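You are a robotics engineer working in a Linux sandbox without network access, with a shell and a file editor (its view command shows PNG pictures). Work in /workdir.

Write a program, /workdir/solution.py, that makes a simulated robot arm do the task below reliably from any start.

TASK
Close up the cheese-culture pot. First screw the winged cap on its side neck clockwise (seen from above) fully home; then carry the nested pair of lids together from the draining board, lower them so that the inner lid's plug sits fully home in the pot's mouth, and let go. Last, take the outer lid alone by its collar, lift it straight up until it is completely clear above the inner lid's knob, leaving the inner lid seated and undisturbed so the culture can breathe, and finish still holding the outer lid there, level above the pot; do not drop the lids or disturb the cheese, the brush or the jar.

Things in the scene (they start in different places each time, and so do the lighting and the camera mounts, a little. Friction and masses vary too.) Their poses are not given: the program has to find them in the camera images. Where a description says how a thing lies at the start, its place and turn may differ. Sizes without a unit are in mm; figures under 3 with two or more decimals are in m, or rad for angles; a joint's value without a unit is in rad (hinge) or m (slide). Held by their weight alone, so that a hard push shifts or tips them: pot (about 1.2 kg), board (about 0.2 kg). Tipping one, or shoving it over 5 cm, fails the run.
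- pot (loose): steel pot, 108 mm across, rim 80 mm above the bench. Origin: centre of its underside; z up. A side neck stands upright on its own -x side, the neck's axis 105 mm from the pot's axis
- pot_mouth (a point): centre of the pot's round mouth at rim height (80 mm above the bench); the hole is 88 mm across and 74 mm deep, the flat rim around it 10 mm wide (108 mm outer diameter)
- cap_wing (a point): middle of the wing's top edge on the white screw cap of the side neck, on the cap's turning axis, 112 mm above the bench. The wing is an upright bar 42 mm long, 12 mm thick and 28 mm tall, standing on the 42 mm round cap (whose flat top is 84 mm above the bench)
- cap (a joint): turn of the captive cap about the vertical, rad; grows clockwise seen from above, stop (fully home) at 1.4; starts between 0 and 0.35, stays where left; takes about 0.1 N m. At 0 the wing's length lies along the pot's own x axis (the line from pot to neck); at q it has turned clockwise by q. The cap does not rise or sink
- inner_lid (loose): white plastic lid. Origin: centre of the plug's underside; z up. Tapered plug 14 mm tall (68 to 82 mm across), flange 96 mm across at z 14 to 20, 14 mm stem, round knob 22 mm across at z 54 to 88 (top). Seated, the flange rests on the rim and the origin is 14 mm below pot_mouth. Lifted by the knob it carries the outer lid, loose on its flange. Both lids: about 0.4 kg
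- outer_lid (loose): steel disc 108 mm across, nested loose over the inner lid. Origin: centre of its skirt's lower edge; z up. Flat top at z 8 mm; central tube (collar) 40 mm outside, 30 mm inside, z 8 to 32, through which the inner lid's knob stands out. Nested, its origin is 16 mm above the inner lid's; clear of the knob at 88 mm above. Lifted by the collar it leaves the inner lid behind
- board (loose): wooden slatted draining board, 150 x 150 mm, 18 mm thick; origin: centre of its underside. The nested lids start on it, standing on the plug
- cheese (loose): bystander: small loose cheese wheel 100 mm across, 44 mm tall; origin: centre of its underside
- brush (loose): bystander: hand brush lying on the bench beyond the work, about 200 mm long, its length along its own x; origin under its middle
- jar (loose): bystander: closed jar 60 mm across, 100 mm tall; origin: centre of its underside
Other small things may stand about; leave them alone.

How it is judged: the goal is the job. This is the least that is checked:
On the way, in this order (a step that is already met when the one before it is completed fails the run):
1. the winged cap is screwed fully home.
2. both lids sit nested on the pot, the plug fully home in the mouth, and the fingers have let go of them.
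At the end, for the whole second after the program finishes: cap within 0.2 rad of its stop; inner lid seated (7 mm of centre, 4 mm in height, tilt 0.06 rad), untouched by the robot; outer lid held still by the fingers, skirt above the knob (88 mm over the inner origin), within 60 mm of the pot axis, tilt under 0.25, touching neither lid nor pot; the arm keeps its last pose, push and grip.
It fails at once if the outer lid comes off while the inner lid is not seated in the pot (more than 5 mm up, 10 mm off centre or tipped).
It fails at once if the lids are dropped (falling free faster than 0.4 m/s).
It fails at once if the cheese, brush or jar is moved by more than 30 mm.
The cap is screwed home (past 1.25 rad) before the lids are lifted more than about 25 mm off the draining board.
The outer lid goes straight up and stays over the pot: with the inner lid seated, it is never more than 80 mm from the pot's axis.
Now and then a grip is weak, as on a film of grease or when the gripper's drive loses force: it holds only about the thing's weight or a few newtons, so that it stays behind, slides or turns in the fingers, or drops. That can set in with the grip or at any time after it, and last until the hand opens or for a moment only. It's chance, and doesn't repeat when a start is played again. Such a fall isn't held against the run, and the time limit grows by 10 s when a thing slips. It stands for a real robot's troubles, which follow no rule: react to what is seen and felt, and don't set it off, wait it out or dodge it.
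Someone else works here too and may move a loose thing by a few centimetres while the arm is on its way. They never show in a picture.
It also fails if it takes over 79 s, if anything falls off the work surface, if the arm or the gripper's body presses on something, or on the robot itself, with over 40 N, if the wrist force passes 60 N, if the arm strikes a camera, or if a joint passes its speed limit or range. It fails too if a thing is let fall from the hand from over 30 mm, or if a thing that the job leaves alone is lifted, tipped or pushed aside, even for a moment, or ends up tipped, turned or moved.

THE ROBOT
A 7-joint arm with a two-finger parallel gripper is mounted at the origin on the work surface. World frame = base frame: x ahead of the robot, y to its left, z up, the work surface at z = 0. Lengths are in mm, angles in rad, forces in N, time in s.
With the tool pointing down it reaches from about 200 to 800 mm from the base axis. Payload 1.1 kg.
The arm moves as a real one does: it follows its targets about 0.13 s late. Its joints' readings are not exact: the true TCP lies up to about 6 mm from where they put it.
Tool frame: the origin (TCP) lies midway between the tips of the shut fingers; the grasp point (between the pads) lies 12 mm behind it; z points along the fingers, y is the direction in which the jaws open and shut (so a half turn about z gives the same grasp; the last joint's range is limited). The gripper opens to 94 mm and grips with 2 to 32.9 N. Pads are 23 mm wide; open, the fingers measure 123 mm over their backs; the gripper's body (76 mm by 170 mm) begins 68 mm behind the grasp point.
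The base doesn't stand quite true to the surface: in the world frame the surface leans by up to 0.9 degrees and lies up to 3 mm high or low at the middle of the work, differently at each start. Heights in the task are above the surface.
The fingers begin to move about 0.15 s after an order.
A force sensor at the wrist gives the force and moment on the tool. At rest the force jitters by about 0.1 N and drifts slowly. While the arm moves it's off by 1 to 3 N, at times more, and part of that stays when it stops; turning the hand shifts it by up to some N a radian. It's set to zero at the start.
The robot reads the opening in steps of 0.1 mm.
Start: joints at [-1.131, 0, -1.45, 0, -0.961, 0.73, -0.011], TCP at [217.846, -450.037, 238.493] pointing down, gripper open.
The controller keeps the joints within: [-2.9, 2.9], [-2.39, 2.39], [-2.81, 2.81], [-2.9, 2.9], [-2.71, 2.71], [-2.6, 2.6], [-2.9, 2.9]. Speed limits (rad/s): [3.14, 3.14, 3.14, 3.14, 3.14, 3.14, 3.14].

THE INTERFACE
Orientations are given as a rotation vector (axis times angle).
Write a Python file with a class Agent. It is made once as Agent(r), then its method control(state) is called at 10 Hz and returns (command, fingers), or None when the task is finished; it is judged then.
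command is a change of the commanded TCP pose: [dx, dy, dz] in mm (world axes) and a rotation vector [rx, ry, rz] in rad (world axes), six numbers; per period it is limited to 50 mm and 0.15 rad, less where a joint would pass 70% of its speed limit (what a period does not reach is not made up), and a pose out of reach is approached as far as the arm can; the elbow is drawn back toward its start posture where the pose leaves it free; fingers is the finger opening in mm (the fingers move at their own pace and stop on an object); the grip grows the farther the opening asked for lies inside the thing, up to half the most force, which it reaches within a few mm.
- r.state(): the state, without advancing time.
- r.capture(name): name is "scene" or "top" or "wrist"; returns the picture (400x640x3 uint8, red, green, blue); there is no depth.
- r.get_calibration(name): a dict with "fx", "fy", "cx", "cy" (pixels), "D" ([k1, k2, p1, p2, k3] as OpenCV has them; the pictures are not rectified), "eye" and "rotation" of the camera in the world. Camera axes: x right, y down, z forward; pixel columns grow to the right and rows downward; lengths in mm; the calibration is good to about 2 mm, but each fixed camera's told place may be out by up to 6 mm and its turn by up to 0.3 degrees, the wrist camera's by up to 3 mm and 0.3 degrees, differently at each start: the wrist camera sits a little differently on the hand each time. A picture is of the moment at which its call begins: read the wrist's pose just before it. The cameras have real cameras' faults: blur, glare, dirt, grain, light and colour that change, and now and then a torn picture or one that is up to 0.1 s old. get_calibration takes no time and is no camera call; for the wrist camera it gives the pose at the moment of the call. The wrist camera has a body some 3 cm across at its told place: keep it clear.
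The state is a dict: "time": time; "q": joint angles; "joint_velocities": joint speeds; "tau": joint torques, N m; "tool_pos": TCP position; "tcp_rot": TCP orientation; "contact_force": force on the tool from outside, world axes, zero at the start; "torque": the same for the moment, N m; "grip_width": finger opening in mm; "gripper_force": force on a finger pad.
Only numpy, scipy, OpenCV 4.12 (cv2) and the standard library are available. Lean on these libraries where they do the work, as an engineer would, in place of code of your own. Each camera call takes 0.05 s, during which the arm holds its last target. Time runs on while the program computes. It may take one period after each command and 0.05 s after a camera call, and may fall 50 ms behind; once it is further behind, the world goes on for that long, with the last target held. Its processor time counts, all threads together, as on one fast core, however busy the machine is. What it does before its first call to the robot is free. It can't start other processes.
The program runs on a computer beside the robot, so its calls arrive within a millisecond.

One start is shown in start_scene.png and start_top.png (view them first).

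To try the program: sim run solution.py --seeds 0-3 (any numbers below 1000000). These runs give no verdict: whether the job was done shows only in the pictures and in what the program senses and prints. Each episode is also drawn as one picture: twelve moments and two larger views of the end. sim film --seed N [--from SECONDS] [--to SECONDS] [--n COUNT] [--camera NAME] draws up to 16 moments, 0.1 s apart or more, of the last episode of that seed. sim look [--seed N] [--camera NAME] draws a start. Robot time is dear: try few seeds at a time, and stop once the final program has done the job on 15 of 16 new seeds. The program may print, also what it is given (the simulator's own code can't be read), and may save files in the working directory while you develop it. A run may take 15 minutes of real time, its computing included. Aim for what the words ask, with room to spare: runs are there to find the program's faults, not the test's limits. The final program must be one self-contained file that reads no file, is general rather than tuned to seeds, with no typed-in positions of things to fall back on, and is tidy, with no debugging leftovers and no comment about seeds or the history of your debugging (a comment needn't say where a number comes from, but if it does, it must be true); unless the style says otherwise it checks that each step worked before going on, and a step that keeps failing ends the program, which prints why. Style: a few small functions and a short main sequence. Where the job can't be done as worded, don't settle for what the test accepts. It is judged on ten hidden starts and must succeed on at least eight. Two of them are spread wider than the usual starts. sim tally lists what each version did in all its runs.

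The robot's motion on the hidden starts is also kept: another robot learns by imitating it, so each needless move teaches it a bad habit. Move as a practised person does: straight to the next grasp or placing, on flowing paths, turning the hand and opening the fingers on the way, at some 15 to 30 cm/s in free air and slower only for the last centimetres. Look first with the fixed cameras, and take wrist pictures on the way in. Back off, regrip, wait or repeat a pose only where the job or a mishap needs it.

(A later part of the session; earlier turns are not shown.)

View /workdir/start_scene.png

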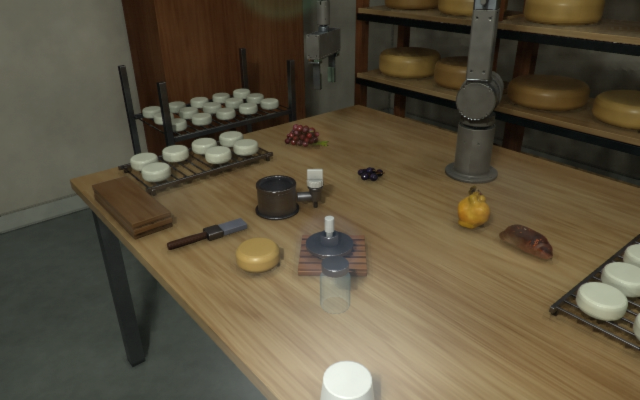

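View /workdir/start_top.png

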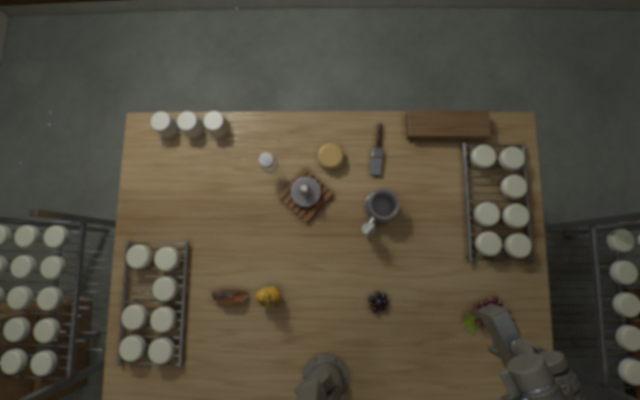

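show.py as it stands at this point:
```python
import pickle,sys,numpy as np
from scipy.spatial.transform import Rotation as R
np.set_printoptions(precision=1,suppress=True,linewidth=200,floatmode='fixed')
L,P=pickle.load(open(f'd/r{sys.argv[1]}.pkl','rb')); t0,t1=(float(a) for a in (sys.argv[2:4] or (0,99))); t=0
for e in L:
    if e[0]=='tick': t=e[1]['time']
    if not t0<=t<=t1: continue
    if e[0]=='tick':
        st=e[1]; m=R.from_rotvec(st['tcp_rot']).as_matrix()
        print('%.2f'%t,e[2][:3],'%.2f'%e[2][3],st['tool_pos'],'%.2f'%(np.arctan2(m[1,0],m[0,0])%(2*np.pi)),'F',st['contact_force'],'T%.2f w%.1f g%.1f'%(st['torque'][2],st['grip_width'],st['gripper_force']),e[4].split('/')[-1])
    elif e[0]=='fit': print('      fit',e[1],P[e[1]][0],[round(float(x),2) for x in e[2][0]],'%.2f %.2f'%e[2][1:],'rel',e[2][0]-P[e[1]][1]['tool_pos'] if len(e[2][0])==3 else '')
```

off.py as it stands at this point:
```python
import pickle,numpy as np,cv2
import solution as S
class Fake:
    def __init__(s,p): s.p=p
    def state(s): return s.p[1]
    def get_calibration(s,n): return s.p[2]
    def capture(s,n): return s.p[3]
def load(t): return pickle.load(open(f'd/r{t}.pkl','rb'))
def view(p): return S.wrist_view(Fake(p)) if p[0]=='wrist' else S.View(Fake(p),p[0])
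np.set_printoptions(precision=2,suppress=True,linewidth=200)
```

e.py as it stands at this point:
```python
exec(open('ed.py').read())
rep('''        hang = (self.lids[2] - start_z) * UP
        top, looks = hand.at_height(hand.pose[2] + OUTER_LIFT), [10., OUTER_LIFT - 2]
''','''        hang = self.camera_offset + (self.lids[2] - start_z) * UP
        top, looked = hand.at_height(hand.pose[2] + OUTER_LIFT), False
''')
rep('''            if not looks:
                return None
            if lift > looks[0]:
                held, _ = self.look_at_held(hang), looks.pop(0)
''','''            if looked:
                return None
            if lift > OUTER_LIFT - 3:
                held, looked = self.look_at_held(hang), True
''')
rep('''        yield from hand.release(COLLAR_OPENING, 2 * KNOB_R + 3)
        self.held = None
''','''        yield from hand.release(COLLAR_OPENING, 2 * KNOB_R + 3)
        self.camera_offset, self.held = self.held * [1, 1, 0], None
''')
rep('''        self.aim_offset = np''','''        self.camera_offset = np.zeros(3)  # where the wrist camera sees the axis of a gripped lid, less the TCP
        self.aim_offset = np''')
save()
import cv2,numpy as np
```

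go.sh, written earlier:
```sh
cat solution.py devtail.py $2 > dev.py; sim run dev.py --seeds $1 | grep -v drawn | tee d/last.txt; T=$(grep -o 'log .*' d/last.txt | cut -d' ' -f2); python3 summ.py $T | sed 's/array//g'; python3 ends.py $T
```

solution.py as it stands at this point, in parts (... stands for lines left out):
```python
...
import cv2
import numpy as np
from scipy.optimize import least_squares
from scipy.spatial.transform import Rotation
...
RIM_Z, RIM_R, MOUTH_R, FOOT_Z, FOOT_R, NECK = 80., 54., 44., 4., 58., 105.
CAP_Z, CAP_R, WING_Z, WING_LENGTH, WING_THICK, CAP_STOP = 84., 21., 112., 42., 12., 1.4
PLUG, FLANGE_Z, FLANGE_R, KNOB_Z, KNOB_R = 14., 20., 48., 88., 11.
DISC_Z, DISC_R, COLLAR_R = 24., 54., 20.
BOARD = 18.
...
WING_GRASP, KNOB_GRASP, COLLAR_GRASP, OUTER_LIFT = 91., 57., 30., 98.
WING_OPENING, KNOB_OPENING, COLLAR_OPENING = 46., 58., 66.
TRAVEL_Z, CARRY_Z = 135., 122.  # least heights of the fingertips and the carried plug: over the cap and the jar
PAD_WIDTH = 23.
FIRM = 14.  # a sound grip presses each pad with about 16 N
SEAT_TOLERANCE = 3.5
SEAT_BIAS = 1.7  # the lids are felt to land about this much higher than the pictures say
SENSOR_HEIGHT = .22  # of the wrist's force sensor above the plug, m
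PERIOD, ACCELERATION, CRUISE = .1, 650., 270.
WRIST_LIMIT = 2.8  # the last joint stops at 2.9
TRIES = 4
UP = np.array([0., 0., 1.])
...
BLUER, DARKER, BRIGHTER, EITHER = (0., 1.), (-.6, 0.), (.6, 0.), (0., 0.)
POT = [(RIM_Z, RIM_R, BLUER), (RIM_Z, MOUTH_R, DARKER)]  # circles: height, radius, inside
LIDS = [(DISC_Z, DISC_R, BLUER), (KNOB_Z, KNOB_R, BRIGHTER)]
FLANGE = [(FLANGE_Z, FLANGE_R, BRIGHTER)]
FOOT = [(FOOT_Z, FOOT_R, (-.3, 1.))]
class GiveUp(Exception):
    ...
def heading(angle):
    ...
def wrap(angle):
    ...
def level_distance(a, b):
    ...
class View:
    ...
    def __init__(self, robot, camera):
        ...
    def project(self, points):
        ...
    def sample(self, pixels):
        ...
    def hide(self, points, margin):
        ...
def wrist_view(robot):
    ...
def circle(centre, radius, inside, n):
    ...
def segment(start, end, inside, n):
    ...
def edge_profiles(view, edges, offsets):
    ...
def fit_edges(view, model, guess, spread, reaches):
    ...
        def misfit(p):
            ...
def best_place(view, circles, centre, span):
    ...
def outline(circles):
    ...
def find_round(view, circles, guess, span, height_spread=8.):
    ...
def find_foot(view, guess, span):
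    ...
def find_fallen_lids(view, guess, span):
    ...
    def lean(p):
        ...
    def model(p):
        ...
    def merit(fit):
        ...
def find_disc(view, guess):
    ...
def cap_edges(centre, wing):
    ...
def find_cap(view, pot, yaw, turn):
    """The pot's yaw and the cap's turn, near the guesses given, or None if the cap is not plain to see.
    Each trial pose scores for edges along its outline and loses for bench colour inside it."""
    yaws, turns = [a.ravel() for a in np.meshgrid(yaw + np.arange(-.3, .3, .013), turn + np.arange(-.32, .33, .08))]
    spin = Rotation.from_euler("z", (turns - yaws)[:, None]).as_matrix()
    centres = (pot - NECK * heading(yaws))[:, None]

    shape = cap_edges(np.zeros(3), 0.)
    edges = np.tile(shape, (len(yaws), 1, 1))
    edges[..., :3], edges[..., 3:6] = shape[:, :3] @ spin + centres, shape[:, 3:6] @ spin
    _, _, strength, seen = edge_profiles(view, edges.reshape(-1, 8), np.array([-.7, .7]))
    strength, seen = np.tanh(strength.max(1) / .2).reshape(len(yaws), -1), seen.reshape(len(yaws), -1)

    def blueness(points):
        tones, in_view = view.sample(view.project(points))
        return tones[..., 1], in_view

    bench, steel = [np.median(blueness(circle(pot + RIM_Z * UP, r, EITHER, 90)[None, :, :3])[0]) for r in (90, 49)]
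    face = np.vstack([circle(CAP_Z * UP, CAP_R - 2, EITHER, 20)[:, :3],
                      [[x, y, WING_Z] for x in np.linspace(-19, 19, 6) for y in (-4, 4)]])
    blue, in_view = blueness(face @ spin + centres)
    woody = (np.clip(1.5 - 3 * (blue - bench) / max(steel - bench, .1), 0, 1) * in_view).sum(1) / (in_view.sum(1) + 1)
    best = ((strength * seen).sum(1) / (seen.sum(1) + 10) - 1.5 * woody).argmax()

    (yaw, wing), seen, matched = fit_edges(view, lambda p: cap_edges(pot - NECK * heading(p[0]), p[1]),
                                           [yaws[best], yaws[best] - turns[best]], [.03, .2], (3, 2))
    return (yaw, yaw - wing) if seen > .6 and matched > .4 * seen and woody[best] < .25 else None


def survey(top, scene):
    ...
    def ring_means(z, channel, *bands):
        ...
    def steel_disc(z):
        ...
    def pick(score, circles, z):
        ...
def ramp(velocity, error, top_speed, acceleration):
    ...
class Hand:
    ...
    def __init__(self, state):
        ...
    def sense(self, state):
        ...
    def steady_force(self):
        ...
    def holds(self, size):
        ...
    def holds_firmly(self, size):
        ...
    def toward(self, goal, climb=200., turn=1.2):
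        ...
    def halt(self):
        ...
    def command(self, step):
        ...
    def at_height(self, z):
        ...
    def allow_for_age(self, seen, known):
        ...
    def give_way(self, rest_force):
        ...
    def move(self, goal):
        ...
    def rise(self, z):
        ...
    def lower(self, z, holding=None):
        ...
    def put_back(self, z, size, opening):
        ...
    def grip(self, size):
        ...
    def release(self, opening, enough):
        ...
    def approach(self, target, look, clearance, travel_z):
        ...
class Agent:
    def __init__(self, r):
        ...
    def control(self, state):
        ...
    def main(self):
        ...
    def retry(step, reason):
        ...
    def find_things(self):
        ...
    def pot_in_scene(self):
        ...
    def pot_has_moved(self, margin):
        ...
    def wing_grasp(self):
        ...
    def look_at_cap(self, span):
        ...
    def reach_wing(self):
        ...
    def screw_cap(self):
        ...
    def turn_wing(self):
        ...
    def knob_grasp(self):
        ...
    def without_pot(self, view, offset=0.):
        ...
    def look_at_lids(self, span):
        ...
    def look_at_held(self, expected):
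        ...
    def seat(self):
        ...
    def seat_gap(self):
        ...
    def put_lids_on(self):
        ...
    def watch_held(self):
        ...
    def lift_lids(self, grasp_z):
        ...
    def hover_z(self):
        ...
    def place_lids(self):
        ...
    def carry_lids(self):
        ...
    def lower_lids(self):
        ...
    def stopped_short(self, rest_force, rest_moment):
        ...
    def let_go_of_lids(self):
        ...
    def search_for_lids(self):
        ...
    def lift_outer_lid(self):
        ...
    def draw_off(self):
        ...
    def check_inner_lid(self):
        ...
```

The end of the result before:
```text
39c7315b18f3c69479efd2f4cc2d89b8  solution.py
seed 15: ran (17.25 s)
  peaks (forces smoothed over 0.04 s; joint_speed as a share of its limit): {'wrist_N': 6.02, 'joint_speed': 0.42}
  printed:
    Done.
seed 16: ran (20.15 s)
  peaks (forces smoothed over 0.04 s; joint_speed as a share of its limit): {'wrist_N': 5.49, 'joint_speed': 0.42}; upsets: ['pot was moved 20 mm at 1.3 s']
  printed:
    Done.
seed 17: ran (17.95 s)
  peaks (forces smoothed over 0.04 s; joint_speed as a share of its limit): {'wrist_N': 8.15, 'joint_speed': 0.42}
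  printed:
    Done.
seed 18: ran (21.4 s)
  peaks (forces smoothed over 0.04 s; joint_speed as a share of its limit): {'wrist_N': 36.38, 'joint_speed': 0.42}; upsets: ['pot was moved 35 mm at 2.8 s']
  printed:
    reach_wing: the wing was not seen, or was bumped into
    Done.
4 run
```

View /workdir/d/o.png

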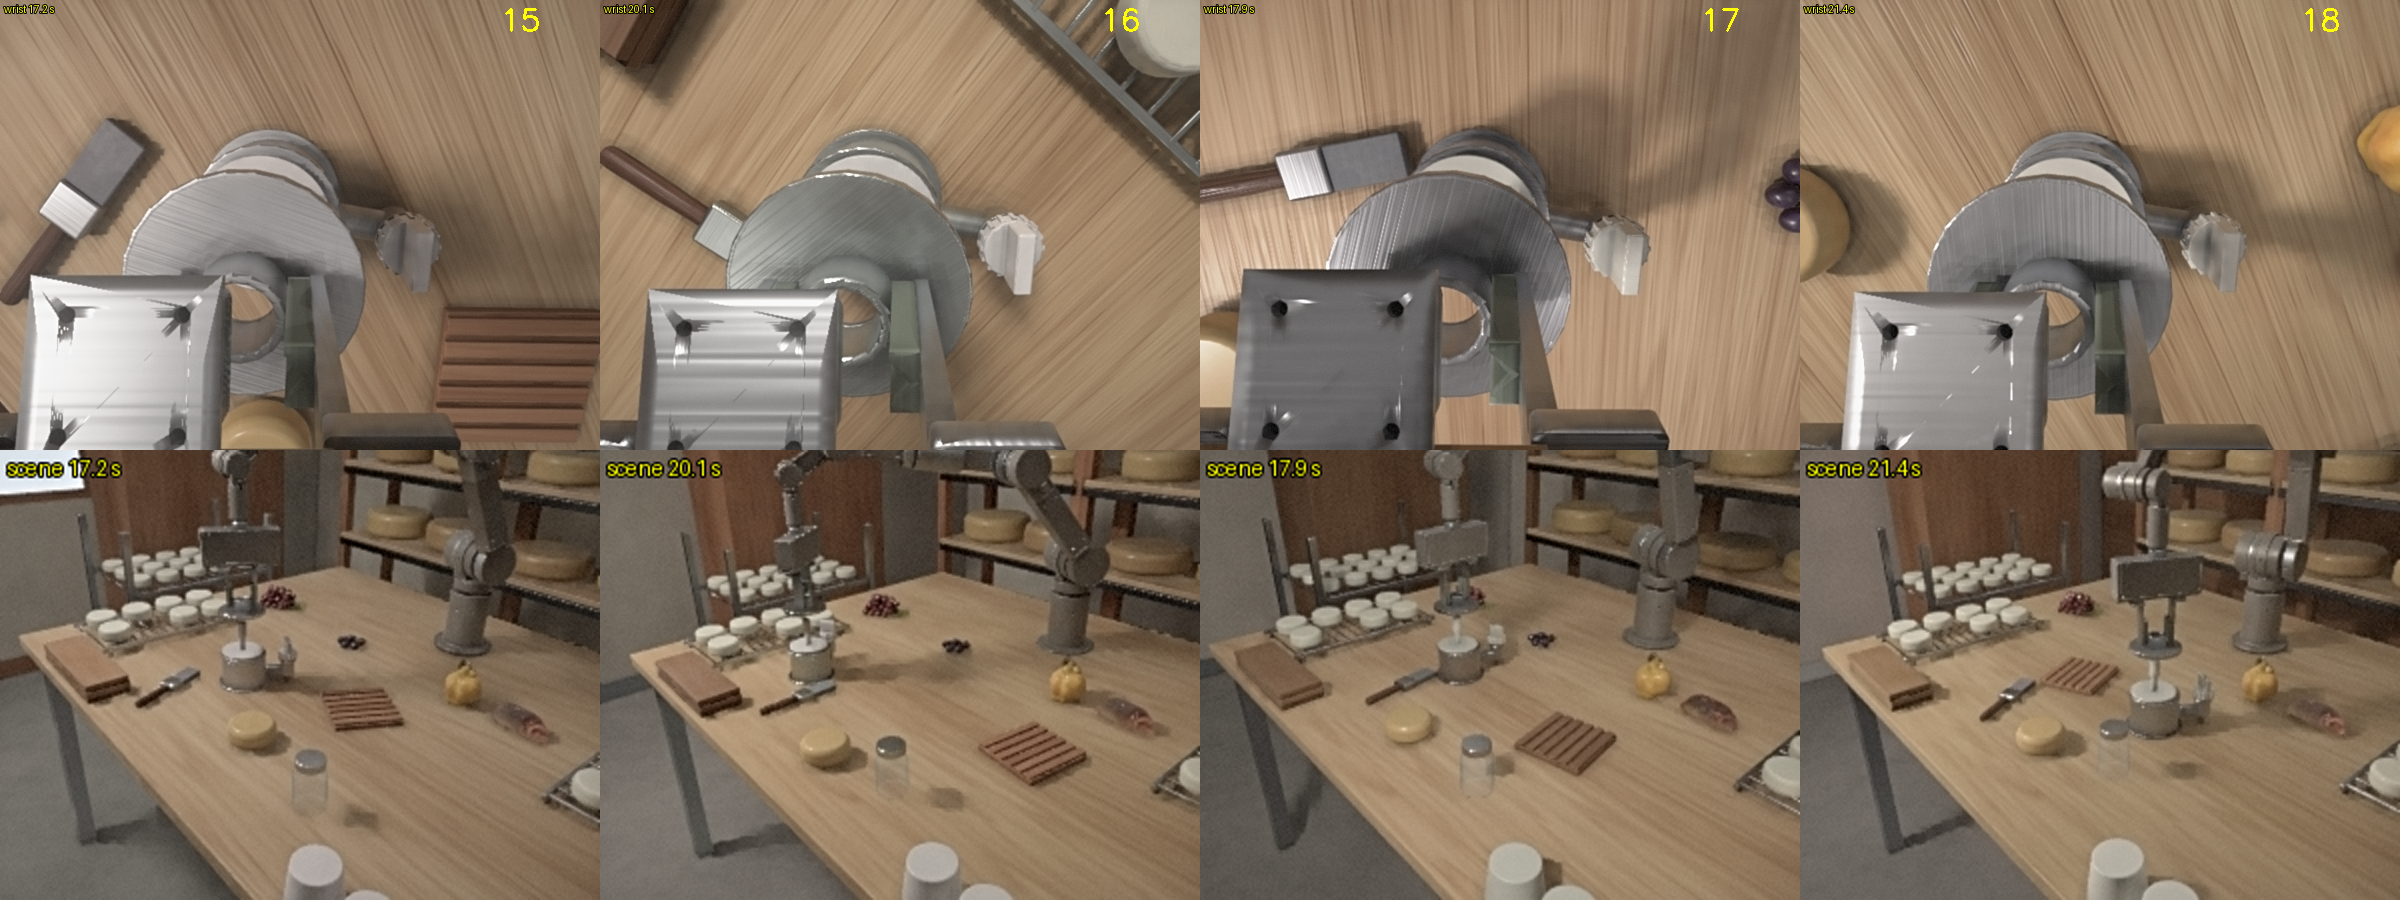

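```bash
cd /workdir && bash go.sh 18 gap.py; T=$(grep -o 'log .*' d/last.txt | cut -d' ' -f2); python3 show.py $T 2 7.5 | cut -c1-150; cat > vf.py <<'E'
import sys
from off import *
L,P=load(sys.argv[1]); ims={}
for e in L:
    if e[0]=='fit' and P[e[1]][0]=='wrist' and int(sys.argv[2])<=e[1]<=int(sys.argv[3]):
        im=ims.setdefault(e[1],P[e[1]][3].copy()); v=view(P[e[1]])
        for p in v.project(e[3][:,:3]): cv2.circle(im,tuple(p.astype(int)),1,(255,0,0),-1)
        cv2.putText(im,str(e[1]),(10,30),0,1,(255,255,0),2)
l=list(ims.values()); l+=[l[0]*0]*(-len(l)%3)
cv2.imwrite('d/w.png',np.vstack([np.hstack(l[i:i+3]) for i in range(0,len(l),3)])[...,::-1])
E
python3 vf.py $T 2 7
```

View /workdir/d/w.png

```text
seed 18: ran (21.4 s)
  peaks (forces smoothed over 0.04 s; joint_speed as a share of its limit): {'wrist_N': 38.71, 'joint_speed': 0.42}; upsets: ['pot was moved 35 mm at 2.8 s']
  printed:
    reach_wing: the wing was not seen, or was bumped into
    gap -0.4 aim [-0.3  0.2]
    Done.
    log 4175_204
1 run
4175_204 T 20.1 caps [-0.578, -0.387, -0.424, -0.583, -0.586, -0.587, -0.585] Fcap 3.9 Fseat 4.7 Fcol 3.0
   potz [5.0 5.5 4.4 6.6 6.3 6.0 5.9 5.0 4.3 4.1] lidz [-56.2 -57.4 -58.0] heldz [-60.8 -60.9 -60.4 -60.4] xy [1.4 1.6]
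   scene [([557.9, 140.1]), ([558.2, 140.6]), ([557.5, 139.2]), ([557.8, 139.2]), ([563.3, 141.6])]
2.00 [380.4  20.0 202.0] 2.35 [358.0 -39.6 201.7] 2.34 F [ 0.5 -0.8  0.2] T-0.02 w46.1 g0.0 approach
2.10 [389.2  45.5 202.0] 2.35 [367.0 -14.3 201.8] 2.34 F [-1.1 -1.0  0.2] T0.00 w46.1 g0.0 approach
2.20 [398.0  71.0 202.0] 2.35 [376.0  10.9 201.9] 2.34 F [-0.3 -0.8 -0.3] T0.00 w46.1 g0.0 approach
2.30 [406.9  96.5 202.0] 2.35 [384.9  36.2 202.0] 2.34 F [ 0.1 -0.3  1.1] T-0.01 w46.1 g0.0 approach
2.40 [414.9 119.6 202.0] 2.35 [393.9  61.6 202.1] 2.34 F [ 0.8 -0.6  0.6] T0.00 w46.1 g0.0 approach
2.50 [421.2 137.9 202.0] 2.35 [402.8  86.6 202.2] 2.34 F [-0.3 -0.2  0.3] T-0.00 w46.1 g0.0 approach
2.60 [425.9 151.5 195.5] 2.35 [410.9 109.9 202.1] 2.34 F [-0.2 -0.1  0.2] T0.00 w46.1 g0.0 approach
2.70 [429.0 160.4 186.0] 2.35 [417.8 129.4 201.5] 2.34 F [ 0.7 -0.1  0.8] T-0.01 w46.1 g0.0 approach
2.80 [430.5 164.8 177.2] 2.35 [423.0 144.4 196.9] 2.34 F [0.3 0.1 0.9] T0.00 w46.1 g0.0 approach
      fit 2 wrist [547.58, 126.97, 4.97] 0.70 0.55 rel [ 121.3  -28.2 -183.5]
      fit 2 wrist [-0.58, -0.55] 0.73 0.39 rel 
2.90 [438.6 169.3 165.0] 2.39 [426.2 155.1 188.5] 2.34 F [0.5 0.2 0.5] T0.02 w46.1 g0.0 approach
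3.05 [449.2 171.9 155.1] 2.43 [431.4 163.8 179.1] 2.35 F [-0.4 -0.5  1.1] T-0.01 w46.1 g0.0 approach
3.15 [455.1 173.3 147.3] 2.47 [437.4 167.6 168.9] 2.38 F [-0.1 -0.8  0.2] T-0.00 w46.1 g0.0 approach
3.25 [456.4 173.7 140.6] 2.51 [445.0 170.4 157.0] 2.42 F [ 0.6 -0.5  0.5] T0.00 w46.1 g0.0 approach
      fit 3 wrist [547.3, 126.63, 5.47] 0.64 0.45 rel [  96.0  -46.1 -142.5]
      fit 3 wrist [-0.39, -0.64] 0.75 0.32 rel 
3.35 [451.2 168.0 136.9] 2.50 [451.3 172.7 147.9] 2.46 F [ 0.1 -0.1 -0.1] T-0.02 w46.1 g0.0 approach
3.50 [449.3 166.0 136.9] 2.50 [455.6 174.3 142.2] 2.50 F [ 0.0 -0.0  1.0] T0.00 w46.1 g0.0 approach
      fit 4 wrist [546.56, 126.34, 4.36] 0.63 0.48 rel [  93.0  -46.7 -134.1]
      fit 4 wrist [-0.42, -0.83] 0.61 0.18 rel 
3.60 [449.3 166.0 136.9] 2.50 [453.6 173.1 138.5] 2.51 F [-0.2 -0.1 -0.1] T0.00 w46.1 g0.0 approach
3.75 [449.3 166.0 130.4] 2.50 [450.9 169.0 137.1] 2.50 F [-0.1 -0.4  0.1] T-0.01 w46.1 g0.0 approach
      fit 5 wrist [546.65, 125.78, 6.62] 0.64 0.44 rel [  96.0  -41.8 -130.5]
      fit 5 wrist [-0.44, -0.88] 0.48 0.00 rel 
3.85 [449.5 166.0 121.5] 2.50 [450.7 167.6 137.1] 2.50 F [-0.1 -0.2  0.9] T-0.02 w46.1 g0.0 approach
4.00 [449.5 166.0 113.7] 2.50 [449.1 166.0 132.2] 2.50 F [ 0.2 -0.3  0.1] T-0.00 w46.1 g0.0 approach
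      fit 6 wrist [546.66, 125.95, 6.25] 0.63 0.43 rel [  97.1  -39.8 -120.9]
      fit 6 wrist [-0.4, -0.74] 0.36 0.00 rel 
4.10 [449.4 165.6 106.6] 2.50 [449.5 165.8 127.2] 2.50 F [0.4 0.0 0.5] T0.00 w46.1 g0.0 approach
4.25 [449.4 165.6 101.1] 2.50 [449.3 165.4 116.3] 2.50 F [-0.2 -0.8 -0.2] T-0.01 w46.1 g0.0 approach
4.35 [449.4 165.6 114.1] 2.50 [450.0 165.7 114.1] 2.50 F [-9.6 -1.0 30.8] T0.19 w45.9 g14.9 approach
4.45 [449.4 165.6 120.6] 2.50 [450.9 166.2 113.9] 2.50 F [-10.2   0.9  37.0] T0.17 w45.9 g18.4 move
4.55 [449.4 165.6 133.6] 2.50 [450.8 166.0 114.3] 2.50 F [-6.5  0.4 20.6] T0.11 w45.9 g10.0 move
4.65 [449.4 165.6 148.6] 2.50 [449.7 165.4 115.6] 2.50 F [ 0.8 -0.5 -0.7] T-0.01 w46.1 g0.0 move
4.75 [449.4 165.6 163.6] 2.50 [446.0 164.2 123.7] 2.50 F [-0.6 -1.2 -1.5] T-0.01 w46.1 g0.0 move
4.85 [449.4 165.6 178.6] 2.50 [447.7 164.8 140.9] 2.50 F [ 0.3 -0.3  0.3] T0.00 w46.1 g0.0 move
4.95 [449.4 165.6 193.6] 2.50 [449.3 165.3 159.2] 2.50 F [ 0.2 -0.7 -0.0] T-0.01 w46.1 g0.0 move
5.05 [449.4 165.6 208.6] 2.50 [449.7 165.5 175.7] 2.50 F [-0.7 -0.6 -0.3] T-0.00 w46.1 g0.0 move
5.15 [449.4 165.6 219.9] 2.50 [449.7 165.5 191.3] 2.50 F [-0.4 -0.7 -0.0] T-0.01 w46.1 g0.0 move
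5.25 [449.4 165.6 226.3] 2.50 [450.0 165.1 206.2] 2.50 F [ 0.1 -0.4 -0.2] T0.00 w46.1 g0.0 move
5.35 [449.4 165.6 227.8] 2.50 [450.3 165.0 218.3] 2.50 F [ 0.3 -0.4  0.4] T-0.01 w46.1 g0.0 move
5.45 [449.4 165.6 219.6] 2.50 [450.3 165.0 225.6] 2.50 F [-0.4 -0.3  0.0] T-0.01 w46.1 g0.0 approach
      fit 7 wrist [547.49, 125.47, 6.0] 0.80 0.59 rel [  97.3  -39.5 -221.5]
      fit 7 wrist [-0.58, -0.75] 0.91 0.57 rel 
5.55 [452.7 171.2 204.9] 2.46 [450.2 165.0 227.5] 2.50 F [-0.2 -0.7 -0.4] T-0.00 w46.1 g0.0 approach
5.70 [454.6 174.4 187.9] 2.45 [451.0 165.3 224.9] 2.49 F [-0.2 -1.1  0.3] T0.00 w46.1 g0.0 approach
      fit 8 wrist [547.62, 125.4, 5.94] 0.82 0.63 rel [  93.3  -41.2 -209.1]
      fit 8 wrist [-0.59, -0.77] 0.77 0.46 rel 
5.80 [458.6 180.9 170.9] 2.41 [454.3 166.6 215.0] 2.46 F [-0.3 -1.0  0.5] T-0.00 w46.1 g0.0 approach
5.95 [459.9 183.2 156.8] 2.38 [455.8 171.0 191.7] 2.44 F [-0.6 -0.6  0.5] T-0.00 w46.1 g0.0 approach
      fit 9 wrist [547.5, 126.01, 4.96] 0.72 0.50 rel [  88.5  -50.5 -172.5]
      fit 9 wrist [-0.59, -0.77] 0.61 0.36 rel 
6.05 [459.7 183.6 145.8] 2.38 [459.0 176.5 177.4] 2.41 F [ 0.4  0.8 -0.2] T-0.00 w46.1 g0.0 approach
6.20 [459.7 183.6 133.7] 2.38 [460.0 180.5 158.9] 2.38 F [-0.0 -0.1 -0.6] T-0.01 w46.1 g0.0 approach
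      fit 10 wrist [547.47, 126.53, 4.25] 0.67 0.47 rel [  86.7  -55.5 -145.4]
      fit 10 wrist [-0.59, -0.77] 0.66 0.36 rel 
6.30 [459.8 184.3 123.1] 2.37 [460.7 182.1 149.7] 2.38 F [-0.3 -0.1  0.3] T0.00 w46.1 g0.0 approach
6.45 [459.8 184.3 114.7] 2.37 [459.6 182.6 134.8] 2.37 F [-0.5 -0.2  0.6] T-0.00 w46.1 g0.0 approach
      fit 11 wrist [547.47, 126.81, 4.1] 0.62 0.46 rel [  87.1  -56.8 -122.3]
      fit 11 wrist [-0.59, -0.91] 0.39 0.14 rel 
6.55 [459.9 184.7 107.7] 2.37 [460.3 183.6 126.4] 2.37 F [-0.0 -0.5  0.3] T-0.00 w46.1 g0.0 approach
6.70 [459.9 184.7 102.2] 2.37 [459.5 183.8 115.3] 2.37 F [-0.3 -0.0  0.6] T-0.00 w46.1 g0.0 approach
6.80 [459.9 184.7  96.7] 2.37 [460.2 184.3 110.0] 2.37 F [-0.1  0.4  0.2] T0.00 w46.1 g0.0 approach
6.90 [459.9 184.7  95.5] 2.37 [460.1 184.4 104.2] 2.37 F [-0.1 -0.4 -0.3] T-0.00 w46.1 g0.0 approach
      fit 12 scene [557.92, 140.11, 4.47] 1.00 0.97 rel [ 98.1 -44.2 -94.4]
      fit 12 scene [557.95, 140.15, 4.47] 1.00 0.97 rel [ 98.1 -44.1 -94.4]
7.00 [459.9 184.7  95.5] 2.37 [459.9 184.3  98.9] 2.37 F [-0.3 -0.3 -0.1] T0.00 w46.1 g0.0 grip
7.15 [459.9 184.7  95.5] 2.37 [459.8 184.3  96.3] 2.37 F [-0.3 -0.1  0.2] T-0.01 w46.1 g0.0 grip
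7.25 [459.9 184.7  95.5] 2.37 [460.0 184.4  96.3] 2.37 F [-0.2 -0.4  0.4] T-0.00 w41.5 g0.0 grip
7.35 [459.9 184.7  95.5] 2.37 [460.0 184.4  96.3] 2.37 F [-0.1 -0.4  0.3] T-0.00 w23.9 g0.0 grip
7.45 [459.9 184.7  95.5] 2.37 [460.1 184.4  96.3] 2.37 F [-0.6 -0.3  0.2] T-0.03 w12.0 g16.4 grip
```

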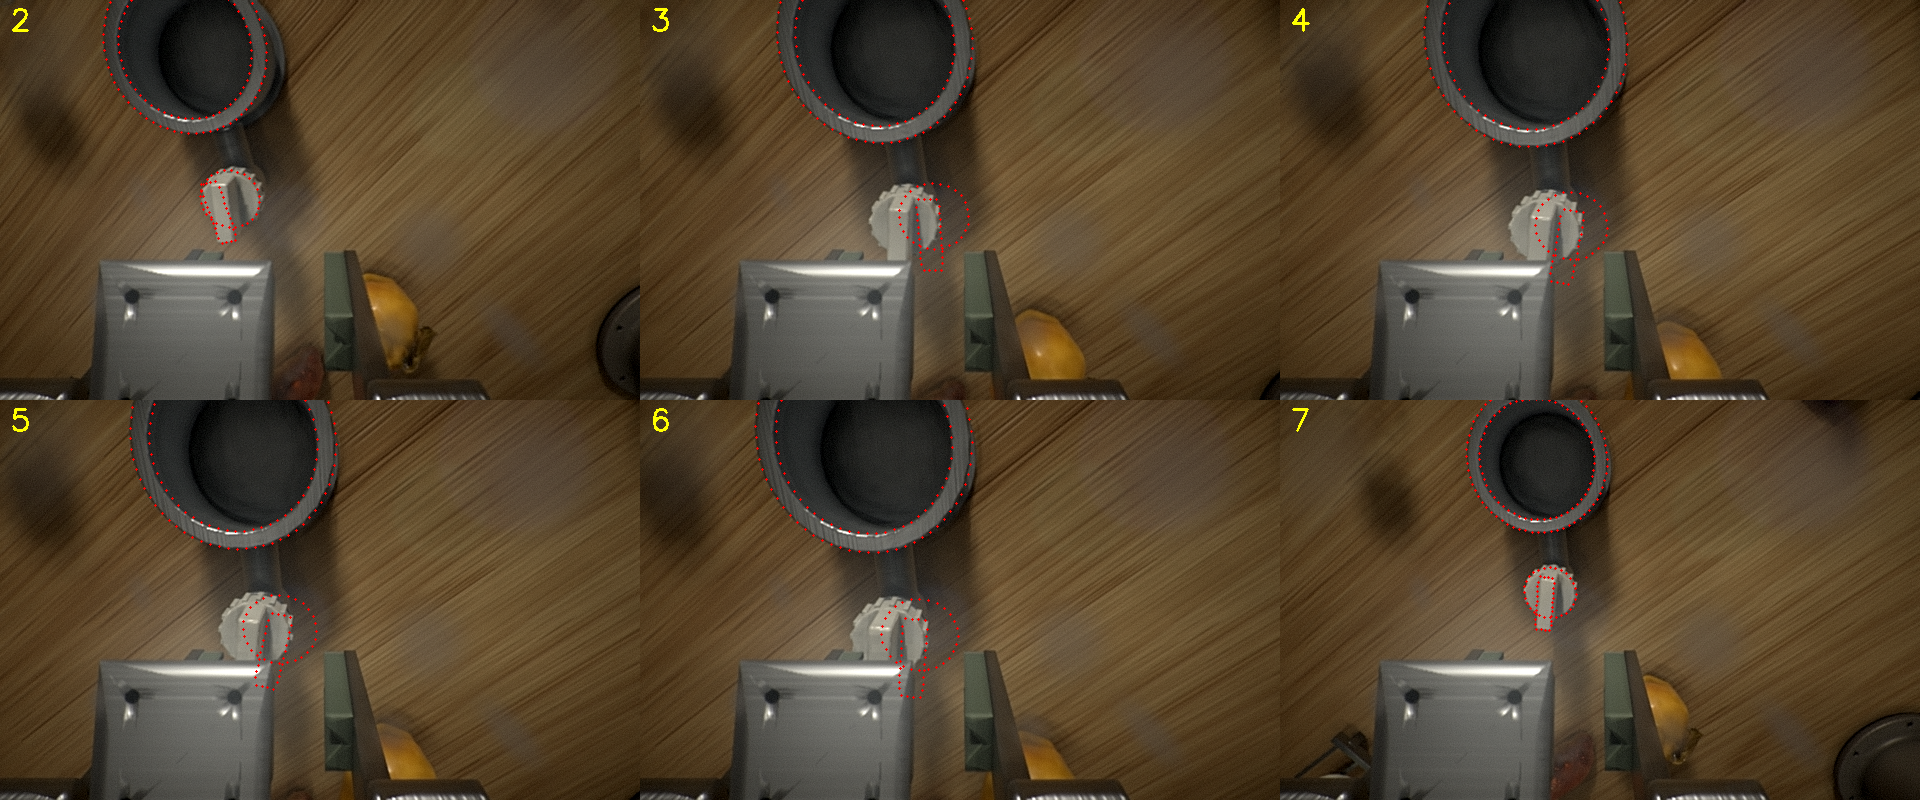

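```bash
cd /workdir && cat > capset.py <<'E'
from off import *
import glob
from solution import *
D=[]
for f in sorted(glob.glob('d/r*.pkl')):
    t=f[3:-4]; L,P=load(t); cur=''; pots={}; caps=[]
    for e in L:
        if e[0]=='tick':
            cur=e[4]
            if 'screw' in cur: break
        elif e[0]=='fit' and P[e[1]][0]=='wrist':
            if len(e[2][0])==3: pots[e[1]]=e[2][0]
            elif e[2][1]>.6 and e[2][2]>.4*e[2][1]: caps.append(e[2][0])
    yaw,wing=np.median(caps,0)
    for k,p in pots.items(): D.append((t,k,P[k],p,yaw,yaw-wing))
pickle.dump(D,open('d/caps.pkl','wb')); print(len(D))
face=np.vstack([circle(CAP_Z*UP,CAP_R-2,EITHER,20)[:,:3],[[x,y,WING_Z] for x in np.linspace(-19,19,6) for y in(-4,4)]])
last=''
for t,k,p,pot,yaw,turn in D:
    v=view(p)
    def S_(pts):
        a,b=v.sample(v.project(pts)[None]); return a[0][b[0]]
    bench=np.median(S_(circle(pot+RIM_Z*UP,90,EITHER,90)[:,:3]),0); steel=np.median(S_(circle(pot+RIM_Z*UP,49,EITHER,90)[:,:3]),0)
    f=S_(Rotation.from_euler('z',yaw-turn).apply(face)+pot-NECK*heading(yaw))-bench
    o=S_(np.vstack([face[:20]+pot-NECK*heading(yaw+d) for d in(-.42,.42)]))-bench
    print(t,k,'steel',steel-bench,'cap b',np.percentile(f[:,0],[15,50,85]),'blue',np.percentile(f[:,1],[15,50,85]),'| off b',np.percentile(o[:,0],[15,50,85]),np.percentile(o[:,1],[15,50,85]))
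E
python3 capset.py
```

```text
54
4006_243 2 steel [-0.04  0.6 ] cap b [0.27 0.47 0.55] blue [0.52 0.54 0.55] | off b [-0.7  -0.32  0.15] [-0.22 -0.05  0.05]
4006_243 3 steel [-0.   0.6] cap b [0.13 0.52 0.59] blue [0.53 0.54 0.55] | off b [-0.63 -0.3   0.18] [-0.16 -0.09  0.05]
4006_243 4 steel [-0.05  0.61] cap b [-0.02  0.43  0.56] blue [0.53 0.55 0.56] | off b [-0.68 -0.37  0.14] [-0.16 -0.06  0.06]
4175_204 2 steel [0.22 0.61] cap b [0.56 0.72 0.85] blue [0.49 0.54 0.56] | off b [-0.18  0.21  0.39] [0.08 0.23 0.35]
4175_204 3 steel [0.18 0.62] cap b [0.6  0.66 0.74] blue [0.55 0.56 0.58] | off b [-0.17  0.17  0.24] [0.06 0.18 0.4 ]
4175_204 4 steel [0.11 0.6 ] cap b [0.57 0.63 0.66] blue [0.55 0.56 0.57] | off b [-0.22  0.12  0.19] [0.03 0.18 0.41]
4175_204 5 steel [0.17 0.58] cap b [0.61 0.67 0.74] blue [0.52 0.53 0.55] | off b [-0.21  0.18  0.25] [0.04 0.15 0.45]
4175_204 6 steel [0.18 0.57] cap b [0.57 0.66 0.76] blue [0.5  0.51 0.53] | off b [-0.18  0.16  0.28] [0.04 0.17 0.43]
4175_204 7 steel [0.2  0.66] cap b [0.55 0.7  0.74] blue [0.58 0.59 0.63] | off b [-0.2   0.08  0.27] [0.09 0.24 0.36]
4175_204 8 steel [0.13 0.63] cap b [0.56 0.65 0.72] blue [0.57 0.57 0.6 ] | off b [-0.2   0.04  0.26] [0.06 0.24 0.35]
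4175_204 9 steel [0.16 0.64] cap b [0.6  0.68 0.74] blue [0.58 0.6  0.61] | off b [-0.19  0.09  0.28] [0.04 0.23 0.38]
4175_204 10 steel [0.13 0.62] cap b [0.58 0.65 0.69] blue [0.56 0.57 0.59] | off b [-0.29  0.09  0.25] [0.02 0.2  0.35]
4175_204 11 steel [0.14 0.59] cap b [0.5  0.62 0.73] blue [0.53 0.54 0.54] | off b [-0.28  0.1   0.26] [-0.02  0.19  0.32]
4183_52 2 steel [0.06 0.68] cap b [0.37 0.47 0.54] blue [0.61 0.62 0.64] | off b [-0.47  0.01  0.22] [-0.07  0.08  0.12]
4183_52 3 steel [0.03 0.66] cap b [0.42 0.45 0.51] blue [0.6  0.61 0.62] | off b [-0.45  0.06  0.19] [-0.07  0.06  0.1 ]
4183_52 4 steel [0.04 0.67] cap b [0.34 0.43 0.49] blue [0.6  0.61 0.62] | off b [-0.45  0.05  0.2 ] [-0.08  0.04  0.11]
4183_52 5 steel [0.06 0.68] cap b [0.35 0.42 0.54] blue [0.58 0.62 0.62] | off b [-0.42  0.02  0.19] [-0.06  0.04  0.09]
4183_52 6 steel [0.05 0.67] cap b [0.33 0.41 0.45] blue [0.58 0.62 0.62] | off b [-0.43  0.    0.17] [-0.07  0.03  0.09]
4183_52 7 steel [0.06 0.67] cap b [0.35 0.42 0.49] blue [0.57 0.61 0.62] | off b [-0.42 -0.    0.18] [-0.07  0.04  0.09]
4205_39 2 steel [0.01 0.56] cap b [0.21 0.57 0.6 ] blue [0.49 0.51 0.54] | off b [-0.46 -0.28  0.04] [-0.1  -0.05  0.55]
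4205_39 3 steel [-0.02  0.56] cap b [0.23 0.58 0.6 ] blue [0.5  0.53 0.55] | off b [-0.5  -0.33  0.04] [-0.08 -0.04  0.51]
4205_39 4 steel [-0.13  0.58] cap b [0.2  0.45 0.51] blue [0.53 0.56 0.58] | off b [-0.63 -0.35 -0.02] [-0.07 -0.02  0.55]
4205_39 5 steel [-0.15  0.58] cap b [0.17 0.37 0.47] blue [0.52 0.55 0.57] | off b [-0.57 -0.3  -0.04] [-0.06 -0.02  0.57]
4205_39 6 steel [-0.04  0.59] cap b [0.08 0.47 0.57] blue [0.54 0.56 0.6 ] | off b [-0.51 -0.35  0.03] [-0.06 -0.02  0.01]
4205_39 7 steel [-0.07  0.58] cap b [0.14 0.44 0.53] blue [0.53 0.56 0.61] | off b [-0.51 -0.32 -0.04] [-0.06 -0.03  0.03]
4227_40 2 steel [0.01 0.65] cap b [0.35 0.45 0.56] blue [0.58 0.59 0.6 ] | off b [-0.47 -0.1   0.13] [-0.11 -0.    0.06]
4227_40 3 steel [-0.03  0.64] cap b [0.34 0.42 0.52] blue [0.56 0.58 0.6 ] | off b [-0.48 -0.    0.12] [-0.12  0.01  0.06]
4227_40 4 steel [0.   0.65] cap b [0.27 0.4  0.55] blue [0.58 0.59 0.6 ] | off b [-0.46  0.05  0.13] [-0.12  0.03  0.06]
4227_40 5 steel [0.01 0.65] cap b [0.31 0.4  0.61] blue [0.59 0.6  0.6 ] | off b [-0.46  0.03  0.16] [-0.15  0.    0.08]
4244_98 2 steel [0.12 0.62] cap b [0.05 0.47 0.53] blue [0.52 0.55 0.58] | off b [-0.79 -0.23  0.11] [-0.32 -0.09  0.01]
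4244_98 3 steel [0.12 0.63] cap b [0.04 0.36 0.54] blue [0.43 0.56 0.6 ] | off b [-0.76 -0.22  0.1 ] [-0.27 -0.09 -0.  ]
4244_98 4 steel [0.09 0.63] cap b [-0.13  0.11  0.5 ] blue [0.5  0.53 0.61] | off b [-0.68 -0.55  0.05] [-0.24 -0.13 -0.01]
4244_98 5 steel [0.15 0.62] cap b [-0.27  0.12  0.51] blue [0.5  0.53 0.61] | off b [-0.65 -0.49  0.08] [-0.24 -0.12  0.02]
4278_9 2 steel [0.13 0.87] cap b [-0.12  0.67  0.83] blue [0.6  0.69 0.72] | off b [-0.22  0.38  0.46] [-0.02  0.09  0.13]
4278_9 3 steel [0.11 0.83] cap b [-0.13  0.62  0.79] blue [0.58 0.65 0.69] | off b [-0.16  0.37  0.42] [0.   0.07 0.11]
4278_9 4 steel [0.17 0.86] cap b [0.   0.7  0.88] blue [0.64 0.69 0.72] | off b [-0.11  0.42  0.52] [0.03 0.11 0.13]
4278_9 5 steel [0.18 0.83] cap b [0.15 0.69 0.89] blue [0.61 0.67 0.69] | off b [-0.11  0.44  0.51] [-0.01  0.07  0.12]
4302_208 2 steel [0.11 0.28] cap b [-0.09  0.12  0.12] blue [0.16 0.31 0.31] | off b [-0.52 -0.13  0.01] [-0.39 -0.24  0.02]
4302_208 3 steel [0.11 0.29] cap b [-0.11  0.09  0.11] blue [0.13 0.29 0.31] | off b [-0.5  -0.19  0.01] [-0.39 -0.27  0.04]
4302_208 4 steel [0.09 0.26] cap b [-0.13  0.    0.09] blue [0.08 0.19 0.27] | off b [-0.52 -0.34 -0.01] [-0.45 -0.36 -0.02]
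4353_59 2 steel [-0.    0.55] cap b [0.34 0.49 0.55] blue [0.49 0.5  0.52] | off b [-0.22  0.08  0.26] [-0.01  0.15  0.24]
4353_59 3 steel [-0.05  0.53] cap b [0.29 0.39 0.51] blue [0.45 0.48 0.49] | off b [-0.26  0.03  0.12] [-0.01  0.06  0.21]
4353_59 4 steel [-0.04  0.55] cap b [0.31 0.42 0.49] blue [0.5  0.51 0.53] | off b [-0.35  0.05  0.2 ] [0.03 0.15 0.28]
4353_59 5 steel [-0.04  0.55] cap b [0.26 0.35 0.5 ] blue [0.5  0.52 0.54] | off b [-0.32  0.07  0.19] [0.03 0.16 0.29]
4576_80 2 steel [0.19 0.67] cap b [0.43 0.5  0.58] blue [0.61 0.62 0.63] | off b [-0.41  0.09  0.2 ] [-0.08  0.05  0.08]
4576_80 3 steel [0.18 0.66] cap b [0.47 0.53 0.58] blue [0.6  0.62 0.63] | off b [-0.43  0.12  0.19] [-0.09  0.04  0.06]
4576_80 4 steel [0.18 0.65] cap b [0.33 0.47 0.55] blue [0.58 0.62 0.62] | off b [-0.39  0.13  0.18] [-0.06  0.03  0.07]
4576_80 5 steel [0.2  0.66] cap b [0.44 0.5  0.55] blue [0.61 0.62 0.63] | off b [-0.41  0.08  0.2 ] [-0.07  0.04  0.08]
4620_168 2 steel [0.01 0.68] cap b [-0.13  0.44  0.5 ] blue [0.53 0.58 0.63] | off b [-0.57 -0.15  0.04] [-0.13 -0.07 -0.01]
4620_168 3 steel [0.01 0.69] cap b [-0.13  0.46  0.5 ] blue [0.56 0.61 0.65] | off b [-0.61 -0.36  0.  ] [-0.16 -0.09 -0.01]
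4620_168 4 steel [0.01 0.68] cap b [-0.13  0.11  0.48] blue [0.56 0.58 0.65] | off b [-0.57 -0.38 -0.01] [-0.14 -0.09 -0.01]
4627_174 2 steel [0.01 0.42] cap b [-0.25  0.25  0.32] blue [0.31 0.36 0.38] | off b [-0.58 -0.22 -0.01] [-0.19 -0.14  0.05]
4627_174 3 steel [0.13 0.42] cap b [-0.33  0.32  0.41] blue [0.32 0.37 0.38] | off b [-0.56 -0.26 -0.01] [-0.21 -0.14 -0.07]
4627_174 4 steel [0.23 0.46] cap b [-0.43  0.05  0.44] blue [0.35 0.4  0.46] | off b [-0.48 -0.31  0.02] [-0.14 -0.1  -0.03]
```

```bash
cd /workdir && cat > capt.py <<'E'
from off import *
from solution import *
import itertools
D=pickle.load(open('d/caps.pkl','rb')); F=[]
for t,k,p,pot,yaw0,turn0 in D:
  view_=view(p)
  for dy,tg in((0.004,.175),(.1,.05),(-.12,.3)):
    yaw=yaw0+dy; v=view_
    yaws,turns=[a.ravel() for a in np.meshgrid(yaw+np.arange(-.3,.3,.013),tg+np.arange(-.32,.33,.08))]
    spin=Rotation.from_euler("z",(turns-yaws)[:,None]).as_matrix(); centres=(pot-NECK*heading(yaws))[:,None]
    shape=cap_edges(np.zeros(3),0.); edges=np.tile(shape,(len(yaws),1,1))
    edges[...,:3],edges[...,3:6]=shape[:,:3]@spin+centres,shape[:,3:6]@spin
    _,_,st,seen=edge_profiles(v,edges.reshape(-1,8),np.array([-.7,.7]))
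    st,seen=np.tanh(st.max(1)/.2).reshape(len(yaws),-1),seen.reshape(len(yaws),-1)
    bench,steel=[np.median(v.sample(v.project(circle(pot+RIM_Z*UP,r,EITHER,90)[None,:,:3]))[0][0],0) for r in(90,49)]
    face=np.vstack([circle(CAP_Z*UP,CAP_R-2,EITHER,20)[:,:3],[[x,y,WING_Z] for x in np.linspace(-19,19,6) for y in(-4,4)]])
    tones,iv=v.sample(v.project(face@spin+centres))
    F.append((t,k,yaws-yaw0,turns-turn0,st,seen,tones-bench,iv,steel-bench,seen[np.argmin(abs(yaws-yaw0)+abs(turns-turn0))].mean()))
def run(a,b,wb,wt,show=False):
    m=[];te=[]
    for t,k,dy,dt,st,seen,tn,iv,steel,vis in F:
        if vis<.55: continue
        woody=(np.clip(a-b*tn[...,1]/max(steel[1],.1),0,1)*iv).sum(1)/(iv.sum(1)+1)
        br=(tn[...,0]*iv).sum(1)/(iv.sum(1)+1); top=(tn[:,20:,0]*iv[:,20:]).sum(1)/(iv[:,20:].sum(1)+1)
        sc=(st*seen).sum(1)/(seen.sum(1)+10)-1.5*woody+wb*br+wt*top
        good=abs(dy)<.04; m.append(sc[good].max()-sc[~good].max()); te.append(abs(dt[sc.argmax()]))
        if show and (m[-1]<.1 or te[-1]>.1): print(t,k,m[-1],dt[sc.argmax()],dy[sc.argmax()])
    print((a,b,wb,wt),np.sort(m)[:6],np.median(m).round(2),np.sort(te)[-6:],np.mean(te).round(3))
for (a,b),wb,wt in itertools.product(((1.5,3),(1.6,2),(2.2,3)),(0,.5,1),(0,.5,1)): run(a,b,wb,wt)
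run(1.6,2,.5,.5,1)
E
python3 capt.py
```

```text
(1.5, 3, 0, 0) [0.05 0.06 0.06 0.06 0.06 0.07] 0.25 [0.13 0.16 0.17 0.19 0.2  0.24] 0.041
(1.5, 3, 0, 0.5) [0.12 0.12 0.13 0.14 0.14 0.14] 0.34 [0.08 0.09 0.09 0.12 0.13 0.16] 0.03
(1.5, 3, 0, 1) [0.13 0.14 0.15 0.15 0.16 0.16] 0.41 [0.08 0.09 0.11 0.12 0.13 0.16] 0.03
(1.5, 3, 0.5, 0) [0.13 0.13 0.14 0.14 0.14 0.14] 0.33 [0.1  0.12 0.13 0.16 0.19 0.2 ] 0.034
(1.5, 3, 0.5, 0.5) [0.14 0.15 0.16 0.16 0.16 0.18] 0.39 [0.09 0.09 0.09 0.12 0.13 0.16] 0.03
(1.5, 3, 0.5, 1) [0.14 0.15 0.16 0.17 0.18 0.19] 0.46 [0.08 0.08 0.09 0.12 0.13 0.16] 0.029
(1.5, 3, 1, 0) [0.15 0.15 0.16 0.17 0.17 0.17] 0.4 [0.1  0.12 0.13 0.16 0.19 0.2 ] 0.034
(1.5, 3, 1, 0.5) [0.15 0.16 0.17 0.17 0.18 0.2 ] 0.46 [0.09 0.09 0.09 0.12 0.13 0.16] 0.031
(1.5, 3, 1, 1) [0.15 0.16 0.17 0.17 0.2  0.21] 0.51 [0.08 0.08 0.09 0.12 0.13 0.16] 0.03
(1.6, 2, 0, 0) [0.08 0.09 0.1  0.11 0.11 0.11] 0.33 [0.13 0.16 0.16 0.17 0.19 0.2 ] 0.037
(1.6, 2, 0, 0.5) [0.11 0.12 0.14 0.15 0.16 0.17] 0.38 [0.08 0.08 0.09 0.12 0.13 0.16] 0.028
(1.6, 2, 0, 1) [0.11 0.12 0.14 0.16 0.17 0.2 ] 0.44 [0.08 0.09 0.11 0.12 0.13 0.16] 0.03
(1.6, 2, 0.5, 0) [0.12 0.13 0.14 0.15 0.15 0.15] 0.38 [0.12 0.13 0.16 0.17 0.19 0.2 ] 0.034
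(1.6, 2, 0.5, 0.5) [0.12 0.13 0.15 0.17 0.18 0.19] 0.44 [0.08 0.09 0.09 0.12 0.13 0.16] 0.029
(1.6, 2, 0.5, 1) [0.13 0.13 0.15 0.17 0.19 0.22] 0.49 [0.08 0.08 0.09 0.12 0.13 0.16] 0.03
(1.6, 2, 1, 0) [0.13 0.13 0.15 0.17 0.18 0.19] 0.45 [0.09 0.12 0.13 0.16 0.19 0.2 ] 0.032
(1.6, 2, 1, 0.5) [0.13 0.13 0.15 0.18 0.2  0.22] 0.51 [0.08 0.09 0.09 0.12 0.13 0.16] 0.03
(1.6, 2, 1, 1) [0.13 0.14 0.15 0.18 0.21 0.23] 0.57 [0.08 0.08 0.09 0.12 0.13 0.16] 0.031
(2.2, 3, 0, 0) [0.07 0.08 0.08 0.09 0.1  0.1 ] 0.32 [0.12 0.17 0.19 0.2  0.21 0.24] 0.039
(2.2, 3, 0, 0.5) [0.1  0.11 0.13 0.14 0.16 0.17] 0.39 [0.07 0.08 0.08 0.08 0.09 0.21] 0.027
(2.2, 3, 0, 1) [0.11 0.11 0.13 0.16 0.17 0.19] 0.43 [0.07 0.08 0.08 0.08 0.09 0.21] 0.028
(2.2, 3, 0.5, 0) [0.11 0.11 0.13 0.13 0.13 0.14] 0.38 [0.09 0.12 0.17 0.19 0.2  0.21] 0.033
(2.2, 3, 0.5, 0.5) [0.11 0.11 0.13 0.17 0.18 0.18] 0.45 [0.08 0.08 0.09 0.09 0.12 0.21] 0.029
(2.2, 3, 0.5, 1) [0.11 0.12 0.13 0.17 0.19 0.2 ] 0.5 [0.07 0.08 0.08 0.08 0.09 0.21] 0.028
(2.2, 3, 1, 0) [0.11 0.12 0.14 0.17 0.17 0.19] 0.45 [0.08 0.09 0.12 0.13 0.19 0.2 ] 0.032
(2.2, 3, 1, 0.5) [0.11 0.12 0.14 0.18 0.2  0.21] 0.51 [0.08 0.08 0.09 0.09 0.12 0.13] 0.029
(2.2, 3, 1, 1) [0.11 0.13 0.14 0.18 0.21 0.21] 0.56 [0.08 0.08 0.08 0.09 0.12 0.13] 0.03
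4302_208 4 0.18279547708408989 0.16474375507512573 -0.0229999999999998
4302_208 4 0.16945822351458883 0.1197437550751258 -0.017999999999999905
4302_208 4 0.12223562225393576 0.12974375507512576 -0.01699999999999957
(1.6, 2, 0.5, 0.5) [0.12 0.13 0.15 0.17 0.18 0.19] 0.44 [0.08 0.09 0.09 0.12 0.13 0.16] 0.029
```

```bash
cd /workdir && cat > e.py <<'E'
exec(open('ed.py').read())
rep('''Each trial pose scores for edges along its outline and loses for bench colour inside it."""''','''Each trial pose scores for edges along its outline and for brightness inside, and loses for bench colour."""''')
between('''    def blueness(points):''','''    (yaw, wing), seen, matched''','''    rings = np.stack([circle(pot + RIM_Z * UP, r, EITHER, 90)[:, :3] for r in (90, 49)])
    bench, steel = np.median(view.sample(view.project(rings))[0], axis=1)
    face = np.vstack([circle(CAP_Z * UP, CAP_R - 2, EITHER, 20)[:, :3],
                      [[x, y, WING_Z] for x in np.linspace(-19, 19, 10) for y in (-4, 4)]])
    tones, in_view = view.sample(view.project(face @ spin + centres))
    tones, weights = tones - bench, in_view / (in_view.sum(1, keepdims=True) + 1)
    woody = (np.clip(1.5 - 3 * tones[..., 1] / max(steel[1] - bench[1], .1), 0, 1) * weights).sum(1)
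    bright = (tones[..., 0] * weights).sum(1)
    best = ((strength * seen).sum(1) / (seen.sum(1) + 10) + 1.5 * (bright - woody)).argmax()

''')
save()
E
python3 e.py; cat > capt2.py <<'E'
from off import *
import sol_v11 as O
D=pickle.load(open('d/caps.pkl','rb'))
for M in (O,S):
  R=[]
  for t,k,p,pot,yaw0,turn0 in D:
    v=view(p); o=[]
    for dy,tg in((0.004,.175),(.1,.05),(-.12,.3),(0,-.03),(.2,.25),(-.05,.1)):
        c=M.find_cap(v,pot,yaw0+dy,tg)
        if c is not None: o.append((c[0]-yaw0,c[1]-turn0)); R.append(o[-1])
    if o and (np.abs(o).max(0)>[.03,.09]).any(): print(t,k,np.array(o).T.round(2).tolist())
  print(M.__name__,len(R),np.abs(R).mean(0).round(3).tolist(),np.abs(R).max(0))
E
python3 capt2.py
```

```text
4175_204 2 [[0.01, 0.01, 0.01, 0.01, 0.01, 0.01], [-0.2, -0.22, -0.2, 0.02, -0.2, -0.21]]
4175_204 3 [[0.2, 0.2, 0.2, 0.2, 0.19], [0.09, 0.09, 0.08, 0.09, 0.09]]
4183_52 2 [[0.01, 0.01, 0.01, 0.01, 0.01], [0.1, 0.03, 0.03, 0.02, 0.03]]
4244_98 3 [[0.0, -0.0, -0.0, -0.0, -0.0, -0.0], [0.19, 0.04, 0.05, 0.17, 0.02, 0.19]]
4302_208 4 [[-0.01, -0.02, -0.01, -0.02, -0.01, -0.02], [0.1, -0.01, 0.08, -0.02, 0.1, 0.12]]
sol_v11 236 [0.01, 0.026] [0.2  0.22]
4175_204 2 [[0.01, 0.01, 0.01, 0.01, 0.01, 0.01], [0.02, -0.22, -0.2, -0.2, 0.02, 0.01]]
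4183_52 2 [[0.01, 0.01, 0.01, 0.01, 0.01], [0.1, 0.03, 0.03, 0.02, 0.03]]
solution 229 [0.006, 0.019] [0.02 0.22]
```

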